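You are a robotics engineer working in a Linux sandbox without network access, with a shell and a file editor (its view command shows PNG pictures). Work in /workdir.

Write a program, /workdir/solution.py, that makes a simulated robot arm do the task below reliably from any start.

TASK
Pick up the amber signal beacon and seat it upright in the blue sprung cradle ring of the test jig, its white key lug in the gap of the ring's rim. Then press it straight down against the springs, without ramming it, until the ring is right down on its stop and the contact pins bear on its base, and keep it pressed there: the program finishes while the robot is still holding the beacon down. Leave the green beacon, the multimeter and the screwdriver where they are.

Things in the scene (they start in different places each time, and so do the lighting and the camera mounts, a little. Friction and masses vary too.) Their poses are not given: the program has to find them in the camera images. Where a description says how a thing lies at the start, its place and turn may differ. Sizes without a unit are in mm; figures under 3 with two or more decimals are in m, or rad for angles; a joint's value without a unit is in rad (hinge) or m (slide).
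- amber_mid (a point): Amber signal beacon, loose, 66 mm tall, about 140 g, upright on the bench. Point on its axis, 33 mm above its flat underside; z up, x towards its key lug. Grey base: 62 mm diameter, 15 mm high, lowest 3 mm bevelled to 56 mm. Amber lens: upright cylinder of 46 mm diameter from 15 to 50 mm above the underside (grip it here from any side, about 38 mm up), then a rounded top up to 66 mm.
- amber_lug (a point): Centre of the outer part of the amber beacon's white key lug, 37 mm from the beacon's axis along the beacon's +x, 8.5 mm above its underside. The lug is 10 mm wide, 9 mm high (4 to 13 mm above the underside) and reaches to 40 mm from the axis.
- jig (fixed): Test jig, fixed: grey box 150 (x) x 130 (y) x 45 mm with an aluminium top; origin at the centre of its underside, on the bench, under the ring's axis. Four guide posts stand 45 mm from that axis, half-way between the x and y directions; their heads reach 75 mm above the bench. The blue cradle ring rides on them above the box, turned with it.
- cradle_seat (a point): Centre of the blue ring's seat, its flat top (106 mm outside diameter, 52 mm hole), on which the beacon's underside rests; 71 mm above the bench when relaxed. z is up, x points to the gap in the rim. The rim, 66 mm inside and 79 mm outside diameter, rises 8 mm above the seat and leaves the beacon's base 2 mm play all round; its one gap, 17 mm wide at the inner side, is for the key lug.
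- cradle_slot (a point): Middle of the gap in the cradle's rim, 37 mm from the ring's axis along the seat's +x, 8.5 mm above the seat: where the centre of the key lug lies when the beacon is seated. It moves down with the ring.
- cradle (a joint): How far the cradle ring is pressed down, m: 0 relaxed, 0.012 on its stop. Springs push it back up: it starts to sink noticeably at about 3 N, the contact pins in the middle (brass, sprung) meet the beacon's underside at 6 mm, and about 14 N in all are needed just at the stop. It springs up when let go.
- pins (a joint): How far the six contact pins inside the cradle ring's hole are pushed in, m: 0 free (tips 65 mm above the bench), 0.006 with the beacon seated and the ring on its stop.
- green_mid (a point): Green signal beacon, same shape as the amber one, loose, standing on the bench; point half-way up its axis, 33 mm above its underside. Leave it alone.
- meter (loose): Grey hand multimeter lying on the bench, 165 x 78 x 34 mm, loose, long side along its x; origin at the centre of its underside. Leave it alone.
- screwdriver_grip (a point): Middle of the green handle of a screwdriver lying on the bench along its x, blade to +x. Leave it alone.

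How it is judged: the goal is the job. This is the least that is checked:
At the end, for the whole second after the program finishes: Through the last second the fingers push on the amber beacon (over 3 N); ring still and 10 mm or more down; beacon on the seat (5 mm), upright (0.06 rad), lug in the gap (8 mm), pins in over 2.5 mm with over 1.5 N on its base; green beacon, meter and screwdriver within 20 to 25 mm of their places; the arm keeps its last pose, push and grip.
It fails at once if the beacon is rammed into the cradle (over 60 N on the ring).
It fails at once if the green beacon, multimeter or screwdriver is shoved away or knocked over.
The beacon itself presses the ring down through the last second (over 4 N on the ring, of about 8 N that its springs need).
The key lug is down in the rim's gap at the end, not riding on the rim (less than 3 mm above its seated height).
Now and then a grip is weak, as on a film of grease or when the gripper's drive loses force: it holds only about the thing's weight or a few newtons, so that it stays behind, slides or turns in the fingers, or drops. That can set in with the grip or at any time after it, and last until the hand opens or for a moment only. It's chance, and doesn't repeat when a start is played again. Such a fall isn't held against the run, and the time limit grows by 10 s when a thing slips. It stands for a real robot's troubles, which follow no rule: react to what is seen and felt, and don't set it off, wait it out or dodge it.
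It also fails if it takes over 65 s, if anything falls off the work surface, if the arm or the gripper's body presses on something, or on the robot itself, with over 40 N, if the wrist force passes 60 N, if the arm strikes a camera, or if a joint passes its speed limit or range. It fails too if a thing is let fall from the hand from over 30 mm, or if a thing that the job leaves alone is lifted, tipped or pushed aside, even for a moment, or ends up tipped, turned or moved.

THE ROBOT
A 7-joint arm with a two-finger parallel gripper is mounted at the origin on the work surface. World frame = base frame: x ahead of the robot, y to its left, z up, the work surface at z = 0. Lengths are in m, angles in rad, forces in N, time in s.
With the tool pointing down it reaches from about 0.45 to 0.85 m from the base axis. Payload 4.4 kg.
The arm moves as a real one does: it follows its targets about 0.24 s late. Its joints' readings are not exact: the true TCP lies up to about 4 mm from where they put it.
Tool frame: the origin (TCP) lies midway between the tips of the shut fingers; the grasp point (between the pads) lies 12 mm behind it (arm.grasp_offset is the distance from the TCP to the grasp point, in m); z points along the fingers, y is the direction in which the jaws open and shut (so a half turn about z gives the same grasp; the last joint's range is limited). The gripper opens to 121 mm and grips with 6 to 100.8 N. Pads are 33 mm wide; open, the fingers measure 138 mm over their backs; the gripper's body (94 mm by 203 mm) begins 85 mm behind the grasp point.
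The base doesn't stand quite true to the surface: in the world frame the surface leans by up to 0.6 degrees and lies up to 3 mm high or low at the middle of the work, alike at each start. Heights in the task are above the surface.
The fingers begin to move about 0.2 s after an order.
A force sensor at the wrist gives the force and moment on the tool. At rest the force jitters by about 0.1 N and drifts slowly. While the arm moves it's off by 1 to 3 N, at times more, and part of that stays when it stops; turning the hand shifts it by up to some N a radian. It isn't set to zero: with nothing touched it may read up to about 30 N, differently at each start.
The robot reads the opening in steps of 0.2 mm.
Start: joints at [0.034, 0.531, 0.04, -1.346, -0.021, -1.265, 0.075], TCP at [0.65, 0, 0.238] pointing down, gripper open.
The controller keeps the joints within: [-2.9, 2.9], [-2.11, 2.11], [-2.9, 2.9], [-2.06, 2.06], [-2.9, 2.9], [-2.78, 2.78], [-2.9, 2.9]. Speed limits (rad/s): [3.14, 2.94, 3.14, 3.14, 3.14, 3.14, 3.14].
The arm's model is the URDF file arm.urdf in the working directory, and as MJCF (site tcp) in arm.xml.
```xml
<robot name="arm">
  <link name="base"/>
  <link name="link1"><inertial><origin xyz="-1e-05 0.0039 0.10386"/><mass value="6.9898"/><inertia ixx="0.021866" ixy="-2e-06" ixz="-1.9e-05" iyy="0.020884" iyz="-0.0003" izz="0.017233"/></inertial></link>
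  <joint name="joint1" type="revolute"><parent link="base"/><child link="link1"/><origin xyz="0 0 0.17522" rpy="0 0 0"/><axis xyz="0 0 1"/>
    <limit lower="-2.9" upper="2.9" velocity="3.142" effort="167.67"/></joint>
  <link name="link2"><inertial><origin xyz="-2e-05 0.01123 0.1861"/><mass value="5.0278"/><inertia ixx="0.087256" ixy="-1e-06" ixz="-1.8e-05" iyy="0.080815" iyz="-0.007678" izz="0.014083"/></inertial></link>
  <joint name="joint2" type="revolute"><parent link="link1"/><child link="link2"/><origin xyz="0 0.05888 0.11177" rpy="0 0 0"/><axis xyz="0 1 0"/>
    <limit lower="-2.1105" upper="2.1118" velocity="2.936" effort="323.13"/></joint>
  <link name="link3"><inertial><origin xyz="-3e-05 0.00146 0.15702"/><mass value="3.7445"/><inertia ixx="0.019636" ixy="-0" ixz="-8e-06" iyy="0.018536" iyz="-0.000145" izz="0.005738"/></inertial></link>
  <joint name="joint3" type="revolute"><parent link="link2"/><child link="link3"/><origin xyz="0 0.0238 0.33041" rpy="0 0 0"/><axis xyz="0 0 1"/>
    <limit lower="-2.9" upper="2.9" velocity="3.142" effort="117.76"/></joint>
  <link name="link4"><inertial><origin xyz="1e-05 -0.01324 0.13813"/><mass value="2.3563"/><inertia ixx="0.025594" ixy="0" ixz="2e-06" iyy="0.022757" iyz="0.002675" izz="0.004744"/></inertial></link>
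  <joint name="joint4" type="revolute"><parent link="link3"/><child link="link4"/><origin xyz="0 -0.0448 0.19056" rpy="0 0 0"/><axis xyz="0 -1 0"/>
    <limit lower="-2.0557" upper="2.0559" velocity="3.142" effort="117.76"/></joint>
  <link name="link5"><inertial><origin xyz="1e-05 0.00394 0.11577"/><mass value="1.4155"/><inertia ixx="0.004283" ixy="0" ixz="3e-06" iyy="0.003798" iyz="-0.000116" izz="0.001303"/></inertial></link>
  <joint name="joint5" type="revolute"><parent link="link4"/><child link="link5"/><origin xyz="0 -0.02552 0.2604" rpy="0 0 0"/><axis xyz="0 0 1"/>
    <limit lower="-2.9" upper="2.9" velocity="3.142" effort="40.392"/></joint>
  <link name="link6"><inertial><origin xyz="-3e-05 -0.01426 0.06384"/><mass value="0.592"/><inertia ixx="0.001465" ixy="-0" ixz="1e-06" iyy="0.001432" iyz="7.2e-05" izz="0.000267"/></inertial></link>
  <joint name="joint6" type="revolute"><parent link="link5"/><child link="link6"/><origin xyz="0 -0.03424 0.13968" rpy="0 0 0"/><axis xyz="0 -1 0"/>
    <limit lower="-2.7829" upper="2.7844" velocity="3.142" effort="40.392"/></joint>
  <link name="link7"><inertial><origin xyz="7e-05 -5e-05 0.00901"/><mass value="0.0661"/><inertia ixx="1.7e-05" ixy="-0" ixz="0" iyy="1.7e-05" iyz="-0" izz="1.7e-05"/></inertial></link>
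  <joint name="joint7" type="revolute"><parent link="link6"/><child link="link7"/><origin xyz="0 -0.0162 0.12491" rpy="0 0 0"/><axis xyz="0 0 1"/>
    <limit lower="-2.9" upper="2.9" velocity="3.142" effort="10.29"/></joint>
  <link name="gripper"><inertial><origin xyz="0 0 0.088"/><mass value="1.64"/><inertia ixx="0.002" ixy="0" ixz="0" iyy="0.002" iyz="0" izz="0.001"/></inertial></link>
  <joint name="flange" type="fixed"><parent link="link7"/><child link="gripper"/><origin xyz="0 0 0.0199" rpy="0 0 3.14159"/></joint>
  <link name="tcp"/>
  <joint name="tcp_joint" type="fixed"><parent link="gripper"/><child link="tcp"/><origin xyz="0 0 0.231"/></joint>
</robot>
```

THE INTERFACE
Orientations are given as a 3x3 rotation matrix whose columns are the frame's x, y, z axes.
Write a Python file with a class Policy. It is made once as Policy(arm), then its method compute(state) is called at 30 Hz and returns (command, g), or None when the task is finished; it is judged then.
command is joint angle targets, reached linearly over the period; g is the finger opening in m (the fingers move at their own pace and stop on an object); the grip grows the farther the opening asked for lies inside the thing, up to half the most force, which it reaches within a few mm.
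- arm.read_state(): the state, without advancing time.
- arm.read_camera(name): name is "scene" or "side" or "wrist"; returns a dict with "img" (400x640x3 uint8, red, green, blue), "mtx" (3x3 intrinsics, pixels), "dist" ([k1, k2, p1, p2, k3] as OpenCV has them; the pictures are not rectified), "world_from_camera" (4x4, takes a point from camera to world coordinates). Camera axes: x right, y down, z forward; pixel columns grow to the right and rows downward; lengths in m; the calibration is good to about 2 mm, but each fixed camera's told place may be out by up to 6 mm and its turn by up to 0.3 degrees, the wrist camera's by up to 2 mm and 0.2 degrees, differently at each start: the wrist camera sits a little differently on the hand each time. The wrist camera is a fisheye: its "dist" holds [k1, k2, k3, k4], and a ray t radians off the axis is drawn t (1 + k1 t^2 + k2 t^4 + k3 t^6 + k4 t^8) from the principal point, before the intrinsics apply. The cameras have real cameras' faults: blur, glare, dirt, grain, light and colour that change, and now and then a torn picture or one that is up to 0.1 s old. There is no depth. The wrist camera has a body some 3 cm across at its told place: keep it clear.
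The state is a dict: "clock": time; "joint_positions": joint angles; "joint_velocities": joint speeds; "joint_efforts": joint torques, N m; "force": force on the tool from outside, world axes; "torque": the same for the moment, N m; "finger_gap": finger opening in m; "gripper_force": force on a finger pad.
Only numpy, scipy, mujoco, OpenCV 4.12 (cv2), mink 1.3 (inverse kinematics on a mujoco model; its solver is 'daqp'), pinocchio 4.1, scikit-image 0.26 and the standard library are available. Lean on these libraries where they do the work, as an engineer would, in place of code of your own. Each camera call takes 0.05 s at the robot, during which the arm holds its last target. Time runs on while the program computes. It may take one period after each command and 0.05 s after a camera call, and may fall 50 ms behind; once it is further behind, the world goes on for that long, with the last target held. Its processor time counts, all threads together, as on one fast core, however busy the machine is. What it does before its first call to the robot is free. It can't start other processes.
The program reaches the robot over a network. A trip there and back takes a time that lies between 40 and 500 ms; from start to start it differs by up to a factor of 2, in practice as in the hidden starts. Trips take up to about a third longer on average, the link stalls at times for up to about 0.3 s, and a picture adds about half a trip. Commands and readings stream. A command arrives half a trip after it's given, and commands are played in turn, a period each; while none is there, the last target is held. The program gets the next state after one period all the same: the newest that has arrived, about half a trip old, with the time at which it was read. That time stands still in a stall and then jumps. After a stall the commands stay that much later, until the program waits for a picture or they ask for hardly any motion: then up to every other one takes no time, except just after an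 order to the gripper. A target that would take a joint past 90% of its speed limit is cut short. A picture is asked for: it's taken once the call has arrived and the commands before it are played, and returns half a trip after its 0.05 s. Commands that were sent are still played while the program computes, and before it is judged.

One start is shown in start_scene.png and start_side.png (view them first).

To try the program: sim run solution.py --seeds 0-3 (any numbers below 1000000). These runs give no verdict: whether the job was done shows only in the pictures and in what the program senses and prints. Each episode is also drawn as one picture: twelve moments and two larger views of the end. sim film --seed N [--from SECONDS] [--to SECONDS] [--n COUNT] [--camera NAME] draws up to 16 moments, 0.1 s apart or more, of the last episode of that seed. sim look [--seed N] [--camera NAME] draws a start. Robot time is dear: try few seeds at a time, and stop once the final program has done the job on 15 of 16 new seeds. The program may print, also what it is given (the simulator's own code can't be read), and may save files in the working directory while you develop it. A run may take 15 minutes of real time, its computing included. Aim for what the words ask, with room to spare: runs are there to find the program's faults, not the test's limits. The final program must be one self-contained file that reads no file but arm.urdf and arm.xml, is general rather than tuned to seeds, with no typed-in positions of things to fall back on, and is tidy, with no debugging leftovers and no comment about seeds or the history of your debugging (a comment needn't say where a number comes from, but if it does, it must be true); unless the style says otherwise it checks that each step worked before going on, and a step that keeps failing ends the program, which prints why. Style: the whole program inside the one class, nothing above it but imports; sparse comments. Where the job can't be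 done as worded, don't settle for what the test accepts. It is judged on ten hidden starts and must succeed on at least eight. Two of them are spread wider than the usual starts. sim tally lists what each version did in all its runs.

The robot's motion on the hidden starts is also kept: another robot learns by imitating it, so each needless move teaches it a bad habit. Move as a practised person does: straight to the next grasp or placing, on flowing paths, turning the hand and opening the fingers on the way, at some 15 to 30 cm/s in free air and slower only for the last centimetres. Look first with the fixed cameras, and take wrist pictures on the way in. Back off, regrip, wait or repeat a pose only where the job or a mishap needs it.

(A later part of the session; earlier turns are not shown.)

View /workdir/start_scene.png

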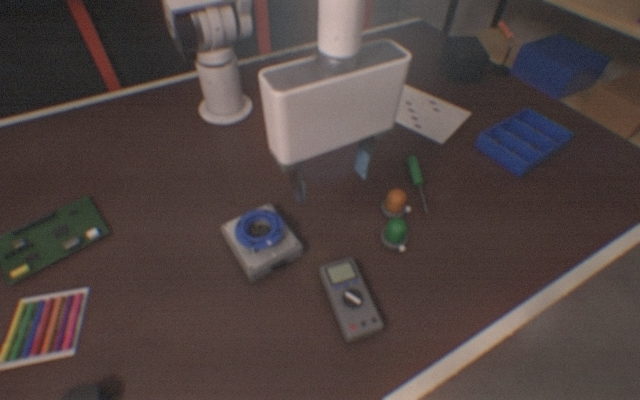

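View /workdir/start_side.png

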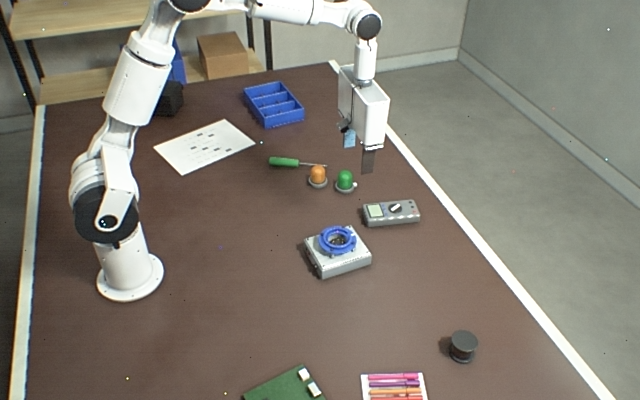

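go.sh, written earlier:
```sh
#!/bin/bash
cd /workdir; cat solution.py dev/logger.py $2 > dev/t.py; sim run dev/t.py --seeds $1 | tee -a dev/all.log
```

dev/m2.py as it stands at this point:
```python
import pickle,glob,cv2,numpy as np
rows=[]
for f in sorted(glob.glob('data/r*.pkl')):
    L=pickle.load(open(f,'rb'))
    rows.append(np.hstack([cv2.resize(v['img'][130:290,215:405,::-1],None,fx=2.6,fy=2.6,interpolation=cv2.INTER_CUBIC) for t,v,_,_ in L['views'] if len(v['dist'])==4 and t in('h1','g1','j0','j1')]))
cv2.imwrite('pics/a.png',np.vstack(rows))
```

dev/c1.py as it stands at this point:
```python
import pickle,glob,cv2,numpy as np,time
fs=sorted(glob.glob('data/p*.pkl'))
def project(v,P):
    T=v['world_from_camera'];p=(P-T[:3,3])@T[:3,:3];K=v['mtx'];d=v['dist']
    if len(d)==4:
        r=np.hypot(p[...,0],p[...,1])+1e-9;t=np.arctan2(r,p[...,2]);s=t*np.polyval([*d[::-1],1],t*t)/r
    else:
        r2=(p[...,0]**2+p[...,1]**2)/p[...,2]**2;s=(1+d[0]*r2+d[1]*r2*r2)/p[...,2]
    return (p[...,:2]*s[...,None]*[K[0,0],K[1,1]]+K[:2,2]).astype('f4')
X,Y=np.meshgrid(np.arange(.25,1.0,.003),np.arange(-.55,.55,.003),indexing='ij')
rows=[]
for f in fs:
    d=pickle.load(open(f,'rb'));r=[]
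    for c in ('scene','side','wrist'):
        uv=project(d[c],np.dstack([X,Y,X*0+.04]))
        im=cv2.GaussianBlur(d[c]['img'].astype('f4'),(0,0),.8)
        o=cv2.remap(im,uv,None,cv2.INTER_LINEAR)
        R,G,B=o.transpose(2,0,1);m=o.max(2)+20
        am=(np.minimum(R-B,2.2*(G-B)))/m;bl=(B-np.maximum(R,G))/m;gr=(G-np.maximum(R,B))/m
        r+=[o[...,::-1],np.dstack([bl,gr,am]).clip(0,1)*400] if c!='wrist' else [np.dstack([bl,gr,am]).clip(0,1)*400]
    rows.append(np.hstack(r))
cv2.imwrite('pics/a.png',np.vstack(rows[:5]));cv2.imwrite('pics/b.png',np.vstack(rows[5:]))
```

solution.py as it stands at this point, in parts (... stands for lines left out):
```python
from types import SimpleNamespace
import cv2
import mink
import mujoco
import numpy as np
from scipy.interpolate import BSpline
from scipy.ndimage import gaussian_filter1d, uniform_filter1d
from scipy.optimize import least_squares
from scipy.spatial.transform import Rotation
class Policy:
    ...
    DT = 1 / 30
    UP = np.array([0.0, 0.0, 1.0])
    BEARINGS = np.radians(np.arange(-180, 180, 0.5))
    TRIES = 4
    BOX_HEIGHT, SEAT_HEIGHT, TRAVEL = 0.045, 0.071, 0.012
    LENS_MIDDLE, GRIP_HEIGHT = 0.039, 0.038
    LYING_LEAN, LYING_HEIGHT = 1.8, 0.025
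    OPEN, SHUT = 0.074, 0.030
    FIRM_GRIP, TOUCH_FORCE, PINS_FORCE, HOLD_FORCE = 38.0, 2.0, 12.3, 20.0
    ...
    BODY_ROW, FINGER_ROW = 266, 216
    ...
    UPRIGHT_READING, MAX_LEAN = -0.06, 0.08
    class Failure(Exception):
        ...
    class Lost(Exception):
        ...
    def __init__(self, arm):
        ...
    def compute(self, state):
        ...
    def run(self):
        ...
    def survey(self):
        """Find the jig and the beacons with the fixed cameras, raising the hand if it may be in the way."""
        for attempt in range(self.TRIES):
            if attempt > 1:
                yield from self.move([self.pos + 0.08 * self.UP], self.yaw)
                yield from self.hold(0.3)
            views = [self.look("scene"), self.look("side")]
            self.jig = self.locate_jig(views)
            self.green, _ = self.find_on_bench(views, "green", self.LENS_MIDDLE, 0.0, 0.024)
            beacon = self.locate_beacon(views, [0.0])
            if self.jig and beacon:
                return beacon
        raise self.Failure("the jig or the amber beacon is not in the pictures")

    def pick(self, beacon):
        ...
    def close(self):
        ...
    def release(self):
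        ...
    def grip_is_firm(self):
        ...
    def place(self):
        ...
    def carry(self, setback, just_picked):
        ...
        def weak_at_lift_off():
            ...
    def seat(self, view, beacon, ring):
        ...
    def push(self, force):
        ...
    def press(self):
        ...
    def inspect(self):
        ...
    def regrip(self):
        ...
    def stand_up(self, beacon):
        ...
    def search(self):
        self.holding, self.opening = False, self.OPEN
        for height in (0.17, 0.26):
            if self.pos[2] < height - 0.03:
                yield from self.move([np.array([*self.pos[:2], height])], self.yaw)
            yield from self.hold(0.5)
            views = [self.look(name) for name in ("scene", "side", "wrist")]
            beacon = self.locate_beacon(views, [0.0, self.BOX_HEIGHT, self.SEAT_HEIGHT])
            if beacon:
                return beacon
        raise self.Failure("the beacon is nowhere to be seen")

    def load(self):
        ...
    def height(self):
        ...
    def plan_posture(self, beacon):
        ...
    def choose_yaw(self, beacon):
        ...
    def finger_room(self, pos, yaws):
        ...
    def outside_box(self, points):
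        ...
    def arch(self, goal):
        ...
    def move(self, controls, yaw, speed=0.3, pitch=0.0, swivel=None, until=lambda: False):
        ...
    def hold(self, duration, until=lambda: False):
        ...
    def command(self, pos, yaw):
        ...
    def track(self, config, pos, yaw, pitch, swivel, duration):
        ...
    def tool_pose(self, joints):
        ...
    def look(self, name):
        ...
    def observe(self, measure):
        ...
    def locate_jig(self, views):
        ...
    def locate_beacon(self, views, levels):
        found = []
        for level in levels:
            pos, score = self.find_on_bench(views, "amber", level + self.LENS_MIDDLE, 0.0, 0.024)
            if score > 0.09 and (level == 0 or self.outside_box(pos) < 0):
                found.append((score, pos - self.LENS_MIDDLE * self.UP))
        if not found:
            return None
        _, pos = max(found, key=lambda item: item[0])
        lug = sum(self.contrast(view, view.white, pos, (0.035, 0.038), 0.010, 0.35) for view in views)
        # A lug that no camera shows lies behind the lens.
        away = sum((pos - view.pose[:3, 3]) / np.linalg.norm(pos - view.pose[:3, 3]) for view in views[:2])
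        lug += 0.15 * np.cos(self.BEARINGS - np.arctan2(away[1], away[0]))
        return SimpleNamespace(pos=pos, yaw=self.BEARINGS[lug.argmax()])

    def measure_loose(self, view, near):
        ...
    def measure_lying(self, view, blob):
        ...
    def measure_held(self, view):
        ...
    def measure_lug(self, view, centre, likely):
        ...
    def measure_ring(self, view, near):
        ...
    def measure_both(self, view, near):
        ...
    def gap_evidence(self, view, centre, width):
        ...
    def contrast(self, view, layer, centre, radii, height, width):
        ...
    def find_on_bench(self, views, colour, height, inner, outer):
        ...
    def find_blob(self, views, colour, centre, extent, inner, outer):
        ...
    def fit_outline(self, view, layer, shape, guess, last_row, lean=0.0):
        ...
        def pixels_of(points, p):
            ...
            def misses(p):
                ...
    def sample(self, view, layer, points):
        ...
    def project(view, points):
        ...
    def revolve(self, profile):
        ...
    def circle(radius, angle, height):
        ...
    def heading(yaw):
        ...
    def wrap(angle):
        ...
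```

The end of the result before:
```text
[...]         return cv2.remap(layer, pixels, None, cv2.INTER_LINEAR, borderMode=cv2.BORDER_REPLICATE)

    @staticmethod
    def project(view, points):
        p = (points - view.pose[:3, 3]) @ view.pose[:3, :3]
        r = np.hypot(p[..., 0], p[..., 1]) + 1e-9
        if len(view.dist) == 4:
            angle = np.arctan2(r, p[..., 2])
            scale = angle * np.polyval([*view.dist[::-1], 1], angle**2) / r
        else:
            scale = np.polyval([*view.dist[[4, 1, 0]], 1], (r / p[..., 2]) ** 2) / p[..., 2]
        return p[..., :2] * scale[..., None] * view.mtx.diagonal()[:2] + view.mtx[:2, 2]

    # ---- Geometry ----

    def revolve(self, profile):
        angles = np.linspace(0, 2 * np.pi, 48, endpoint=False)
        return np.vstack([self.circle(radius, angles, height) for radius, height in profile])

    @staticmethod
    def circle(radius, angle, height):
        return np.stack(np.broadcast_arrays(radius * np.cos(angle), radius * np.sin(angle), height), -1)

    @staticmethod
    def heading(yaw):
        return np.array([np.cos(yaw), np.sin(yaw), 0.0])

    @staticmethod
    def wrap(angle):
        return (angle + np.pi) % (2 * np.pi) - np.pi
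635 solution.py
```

```bash
cd /workdir; python - <<'E'
s=open('solution.py').read()
def R(a,b):
    global s
    assert s.count(a)==1,a
    s=s.replace(a,b)
R("[0.0, self.BOX_HEIGHT, self.SEAT_HEIGHT]","[0.0, self.SEAT_HEIGHT]")
R("""            beacon = self.locate_beacon(views, [0.0])
            if self.jig and beacon:""","""            beacon = self.jig and self.locate_beacon(views, [0.0])
            if beacon:""")
R("""            if score > 0.09 and (level == 0 or self.outside_box(pos) < 0):""","""            supported = self.outside_box(pos) > 0 if level == 0 else np.hypot(*(pos - self.jig.pos)[:2]) < 0.035
            if score > 0.09 and supported:""")
R("the beacon is nowhere to be seen","the beacon is not to be seen on the bench or in the ring")
open('solution.py','w').write(s)
E
dev/go.sh 56,58 dev/inj_.py | grep -v printed; sed "s/@@/hoverdrop/" dev/inj.py > dev/inj_2.py; dev/go.sh 59 dev/inj_2.py| grep -v printed
```

```text
seed 56: ran (38.29 s, 0.2 s of it while the program computed)
  peaks (forces smoothed over 0.04 s; joint_speed as a share of its limit): {'wrist_N': 25.47, 'joint_speed': 0.6}
    Looking for the beacon again: it slipped out of the fingers.
    Looking for the beacon again: it had toppled and has been set back on its base.
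    Done: the beacon is seated and held down on the stop.
    log data/e42e00d.pkl end 36.6333
seed 58: ran (17.93 s, 0.05 s of it while the program computed)
  peaks (forces smoothed over 0.04 s; joint_speed as a share of its limit): {'wrist_N': 30.71, 'joint_speed': 0.24}
    Looking for the beacon again: it slipped out of the fingers.
    Done: the beacon is seated and held down on the stop.
    log data/e6fbdb2.pkl end 15.725
seed 56 drawn, picture: /workdir/pics/film_56_56.png
seed 58 drawn, picture: /workdir/pics/film_56_58.png
2 run
seed 59: ran (38.94 s, 0.43 s of it while the program computed)
  peaks (forces smoothed over 0.04 s; joint_speed as a share of its limit): {'wrist_N': 23.06, 'joint_speed': 0.55}
    Looking for the beacon again: it slipped out of the fingers.
    Looking for the beacon again: it had toppled and has been set back on its base.
    Gripping again: the grip gave way at lift-off.
    Done: the beacon is seated and held down on the stop.
    log data/e1e6fd7.pkl end 37.175
seed 59 drawn, picture: /workdir/pics/film_57_59.png
1 run
```

```bash
cd /workdir; sim run solution.py --seeds 100-107 | grep -v -E "printed|drawn"; sim run solution.py --seeds 108-115 | grep -v -E "printed|drawn"
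python - <<'E'
import glob,cv2,numpy as np,os
W=[];S=[]
for s in range(100,116):
    im=cv2.imread(max(glob.glob(f'pics/film_*_{s}.png'),key=os.path.getmtime))
    w=cv2.resize(im[835:945,235:365],None,fx=3.6,fy=3.6,interpolation=cv2.INTER_CUBIC);cv2.putText(w,str(s),(5,25),0,.8,(0,255,255),2);W.append(w)
    S.append(np.hstack([im[:225,40:290],im[450:675,940:1190]]))
cv2.imwrite('pics/a.png',np.vstack([np.hstack(W[i:i+4]) for i in range(0,16,4)]))
cv2.imwrite('pics/b.png',np.vstack([np.hstack(S[i:i+4]) for i in range(0,16,4)]))
E
```

View /workdir/pics/a.png

View /workdir/pics/b.png

```text
seed 100: ran (13.63 s, 0.11 s of it while the program computed)
  peaks (forces smoothed over 0.04 s; joint_speed as a share of its limit): {'wrist_N': 24.53, 'joint_speed': 0.17}
    Done: the beacon is seated and held down on the stop.
seed 101: ran (14.9 s, 0.11 s of it while the program computed)
  peaks (forces smoothed over 0.04 s; joint_speed as a share of its limit): {'wrist_N': 24.42, 'joint_speed': 0.47}
    Gripping again: the grip gave way at lift-off.
    Done: the beacon is seated and held down on the stop.
seed 102: ran (11.88 s, 0.1 s of it while the program computed)
  peaks (forces smoothed over 0.04 s; joint_speed as a share of its limit): {'wrist_N': 27.33, 'joint_speed': 0.21}
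    Done: the beacon is seated and held down on the stop.
seed 103: ran (17.39 s, 0.15 s of it while the program computed)
  peaks (forces smoothed over 0.04 s; joint_speed as a share of its limit): {'wrist_N': 26.99, 'joint_speed': 0.73}
    Done: the beacon is seated and held down on the stop.
seed 104: ran (13.65 s, 0.07 s of it while the program computed)
  peaks (forces smoothed over 0.04 s; joint_speed as a share of its limit): {'wrist_N': 24.42, 'joint_speed': 0.54}
    Done: the beacon is seated and held down on the stop.
seed 105: ran (12.16 s, 0.05 s of it while the program computed)
  peaks (forces smoothed over 0.04 s; joint_speed as a share of its limit): {'wrist_N': 29.65, 'joint_speed': 0.23}
    Done: the beacon is seated and held down on the stop.
seed 106: ran (14.88 s, 0.19 s of it while the program computed)
  peaks (forces smoothed over 0.04 s; joint_speed as a share of its limit): {'wrist_N': 25.73, 'joint_speed': 0.53}
    Done: the beacon is seated and held down on the stop.
seed 107: ran (17.08 s, 0.07 s of it while the program computed)
  peaks (forces smoothed over 0.04 s; joint_speed as a share of its limit): {'wrist_N': 25.23, 'joint_speed': 0.18}
    Done: the beacon is seated and held down on the stop.
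8 run
seed 108: ran (13.03 s, 0.07 s of it while the program computed)
  peaks (forces smoothed over 0.04 s; joint_speed as a share of its limit): {'wrist_N': 24.48, 'joint_speed': 0.51}
    Done: the beacon is seated and held down on the stop.
seed 109: ran (19.87 s, 0.05 s of it while the program computed)
  peaks (forces smoothed over 0.04 s; joint_speed as a share of its limit): {'wrist_N': 25.83, 'joint_speed': 0.65}
    Gripping again: the grip gave way at lift-off.
    Gripping again in the ring: the beacon is not held squarely and firmly.
    Done: the beacon is seated and held down on the stop.
seed 110: ran (13.65 s, 0.06 s of it while the program computed)
  peaks (forces smoothed over 0.04 s; joint_speed as a share of its limit): {'wrist_N': 23.52, 'joint_speed': 0.49}
    Done: the beacon is seated and held down on the stop.
seed 111: ran (11.56 s, 0.07 s of it while the program computed)
  peaks (forces smoothed over 0.04 s; joint_speed as a share of its limit): {'wrist_N': 27.82, 'joint_speed': 0.59}
    Done: the beacon is seated and held down on the stop.
seed 112: ran (13.78 s, 0.08 s of it while the program computed)
  peaks (forces smoothed over 0.04 s; joint_speed as a share of its limit): {'wrist_N': 26.12, 'joint_speed': 0.2}
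    Done: the beacon is seated and held down on the stop.
seed 113: ran (14.15 s, 0.2 s of it while the program computed)
  peaks (forces smoothed over 0.04 s; joint_speed as a share of its limit): {'wrist_N': 24.66, 'joint_speed': 0.5}
    Done: the beacon is seated and held down on the stop.
seed 114: ran (15.48 s, 0.1 s of it while the program computed)
  peaks (forces smoothed over 0.04 s; joint_speed as a share of its limit): {'wrist_N': 22.47, 'joint_speed': 0.67}
    Done: the beacon is seated and held down on the stop.
seed 115: ran (14.37 s)
  peaks (forces smoothed over 0.04 s; joint_speed as a share of its limit): {'wrist_N': 25.35, 'joint_speed': 0.25}
    Gripping again in the ring: the beacon is not held squarely and firmly.
    Done: the beacon is seated and held down on the stop.
8 run
```

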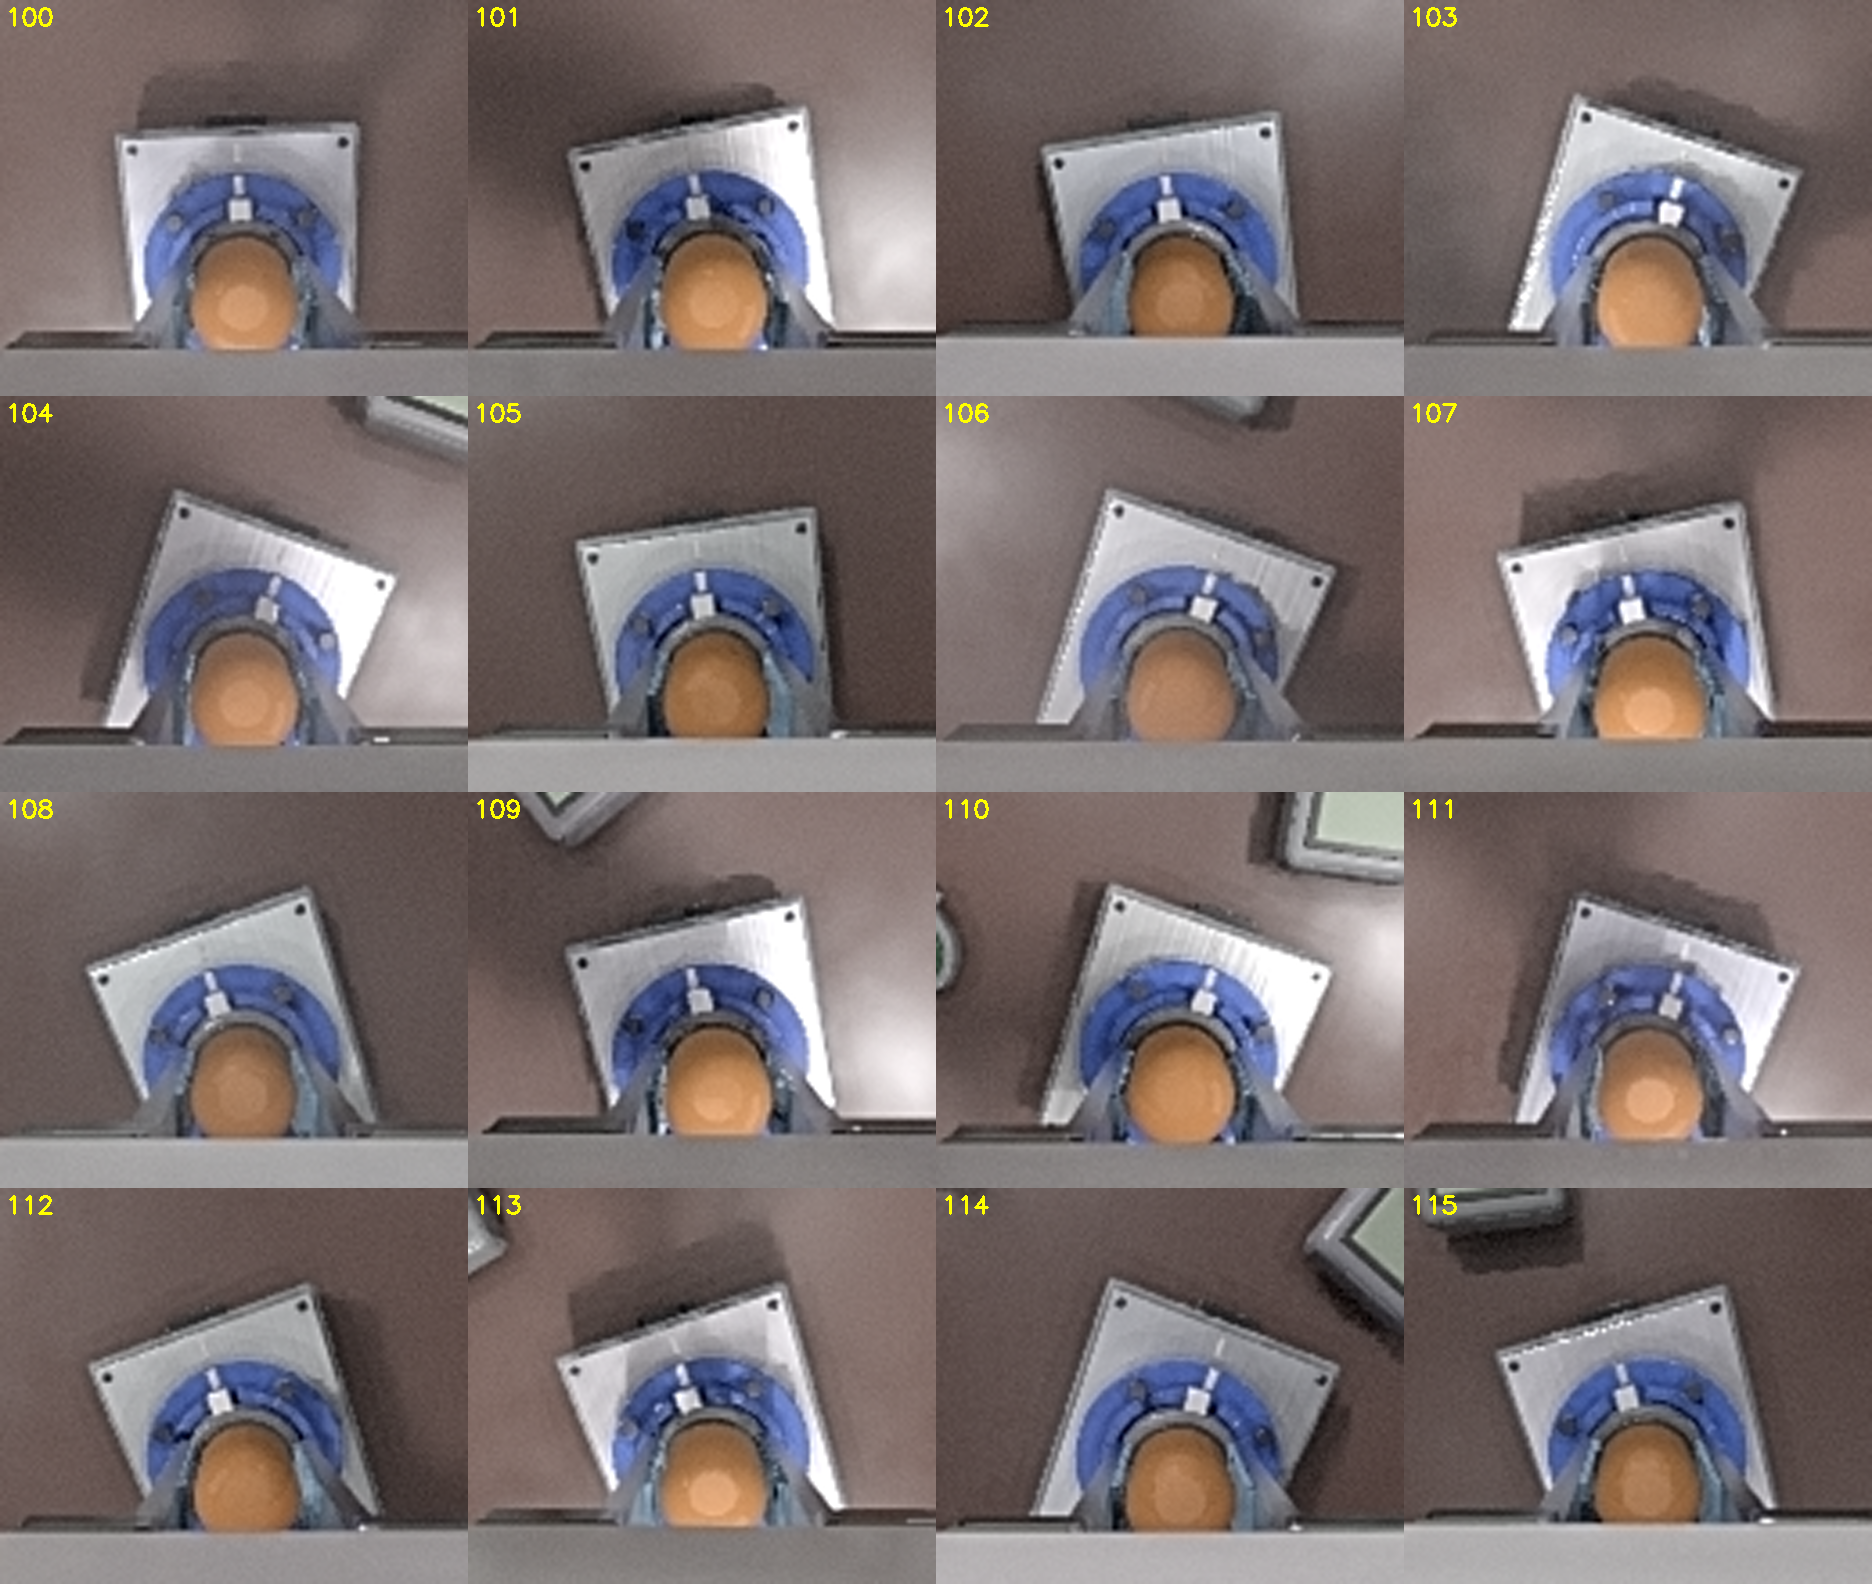

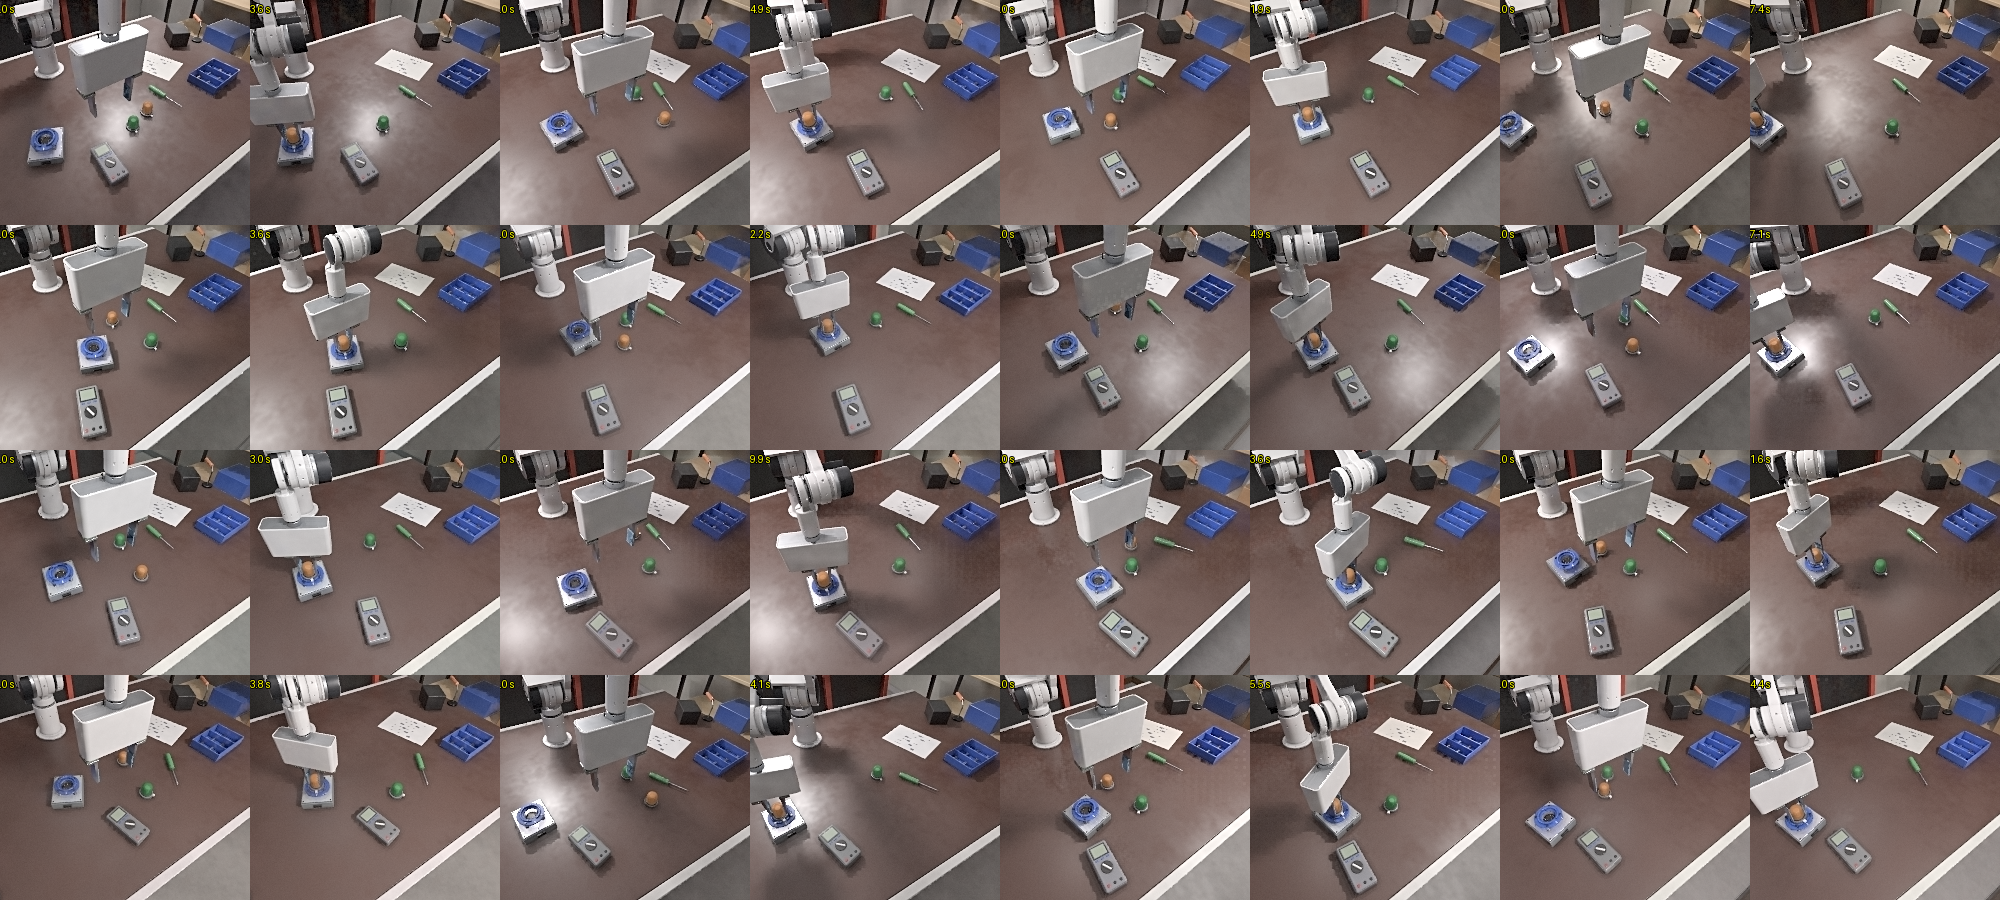

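```bash
cd /workdir; sim tally | tail -30; sed -n 305,368p solution.py; grep -n "print(" solution.py
```

```text
versions 1-3: 13 runs
version 4, dev/t.py: 3 runs, on seeds 2-4; peak wrist force 25 N, highest fall 0 mm, largest shift of a thing to be left alone 0 mm
version 5, dev/t.py: 6 runs, on seeds 7,9-13; peak wrist force 31 N, highest fall 0 mm, largest shift of a thing to be left alone 0 mm
version 6, dev/t.py: 12 runs, on seeds 14-25; peak wrist force 28 N, highest fall 1 mm, largest shift of a thing to be left alone 0 mm
version 7, dev/t.py: 12 runs, on seeds 30-41; peak wrist force 27 N, highest fall 2 mm, largest shift of a thing to be left alone 0 mm
version 8, dev/t.py: 1 runs, on seeds 50; peak wrist force 24 N, highest fall 0 mm, largest shift of a thing to be left alone 0 mm
version 9, dev/t.py: 1 runs, on seeds 51; peak wrist force 23 N, highest fall 0 mm, largest shift of a thing to be left alone 0 mm
version 10, dev/t.py: 1 runs, on seeds 52; peak wrist force 25 N, highest fall 1 mm, largest shift of a thing to be left alone 0 mm
version 11, dev/t.py: 1 runs, on seeds 53; peak wrist force 20 N, highest fall 106 mm, largest shift of a thing to be left alone 0 mm
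version 12, dev/t.py: 4 runs, on seeds 54-57; peak wrist force 66 N, highest fall 84 mm, largest shift of a thing to be left alone 0 mm
version 13, dev/t.py: 2 runs, on seeds 56,58; peak wrist force 31 N, highest fall 88 mm, largest shift of a thing to be left alone 0 mm
version 14, dev/t.py: 1 runs, on seeds 59; peak wrist force 23 N, highest fall 26 mm, largest shift of a thing to be left alone 0 mm
version 15, solution.py as it stands: 16 runs, on seeds 100-115; peak wrist force 30 N, highest fall 2 mm, largest shift of a thing to be left alone 0 mm
            if beacon:
                return beacon
        raise self.Failure("the beacon is not to be seen on the bench or in the ring")

    def load(self):
        return self.state["force"][2] - self.idle_force

    def height(self):
        return self.tool_pose(self.state["joint_positions"])[2, 3]

    # ---- Planning and motion ----

    def plan_posture(self, beacon):
        """Elbow swivel that reaches both beacon and ring, and the yaws that centre the last joint there."""
        spots = [(beacon, self.tip_height), (self.jig, self.tip_height - self.TRAVEL)]
        swivel = self.swivel
        for _ in range(2):
            for thing, height in spots:
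                azimuth = np.arctan2(thing.pos[1], thing.pos[0])
                goal = thing.pos + height * self.UP - 0.006 * self.heading(azimuth)
                trial = mink.Configuration(self.model, self.home)
                for pos in [*np.linspace(self.tool_pose(self.home)[:3, 3], goal, 12), goal, goal]:
                    self.track(trial, pos, azimuth, 0.0, swivel, 1.0)
                if np.linalg.norm(self.tool_pose(trial.q)[:3, 3] - goal) > 0.008:
                    raise self.Failure("the beacon or the jig is out of reach")
                swivel = min(swivel, trial.q[2])
                thing.neutral = azimuth + trial.q[6]
        self.neutral = beacon.neutral
        return swivel

    def choose_yaw(self, beacon):
        """Hand yaw with the lug in the wrist camera's view, room for the fingers and little turning."""
        yaws = self.neutral + np.arange(-2.74, 2.75, 0.02)
        offsets = self.wrap(beacon.yaw - yaws)
        finals = self.wrap(self.jig.yaw - offsets - self.jig.neutral)
        cost = (abs(yaws - self.yaw) + 0.5 * abs(self.jig.neutral + finals - yaws) + 1.5 * offsets**2
                + 200 * (0.012 - self.finger_room(beacon.pos, yaws)).clip(0)
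                + 100 * ((abs(offsets) > 0.6) | (abs(finals) > 2.7)))
        return yaws[cost.argmin()]

    def finger_room(self, pos, yaws):
        """For each yaw, how far the open fingers stay from the green beacon and the jig's box."""
        corners = np.stack([pos + self.circle(0.048, yaws + a, 0.0) for a in (-1.9, -1.25, 1.25, 1.9)])
        room = np.linalg.norm((corners - self.green)[..., :2], axis=-1) - 0.031
        if pos[2] < self.BOX_HEIGHT - 0.01:
            room = np.minimum(room, self.outside_box(corners))
        return room.min(0)

    def outside_box(self, points):
        axes = np.array([self.heading(self.jig.yaw), self.heading(self.jig.yaw + np.pi / 2)])
        return (abs((points - self.jig.pos) @ axes.T) - [0.075, 0.065]).max(-1)

    def arch(self, goal):
        """Control points that lift the hand clear before it travels to a higher goal."""
        if goal[2] <= self.pos[2]:
            return []
        top = np.array([*self.pos[:2], goal[2]])
        way = goal - top
        return [top, top + 0.1 * way + min(0.02, 0.1 * np.linalg.norm(way)) * self.UP]

    def move(self, controls, yaw, speed=0.3, pitch=0.0, swivel=None, until=lambda: False):
        """Follow a Bezier curve from the present target, turning on the way; tells whether it got to the end."""
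        controls = np.array([self.pos, *controls])
        count = len(controls)
81:                    print("Done: the beacon is seated and held down on the stop.")
84:                    print(f"Looking for the beacon again: {mishap}.")
88:            print(f"Stopped: {failure}.")
135:            print("Gripping again: the grip is weak.")
156:            print(f"The beacon is not seated: {fault}.")
172:            print("Gripping again: the grip gave way at lift-off.")
251:        print("Gripping again in the ring: the beacon is not held squarely and firmly.")
```

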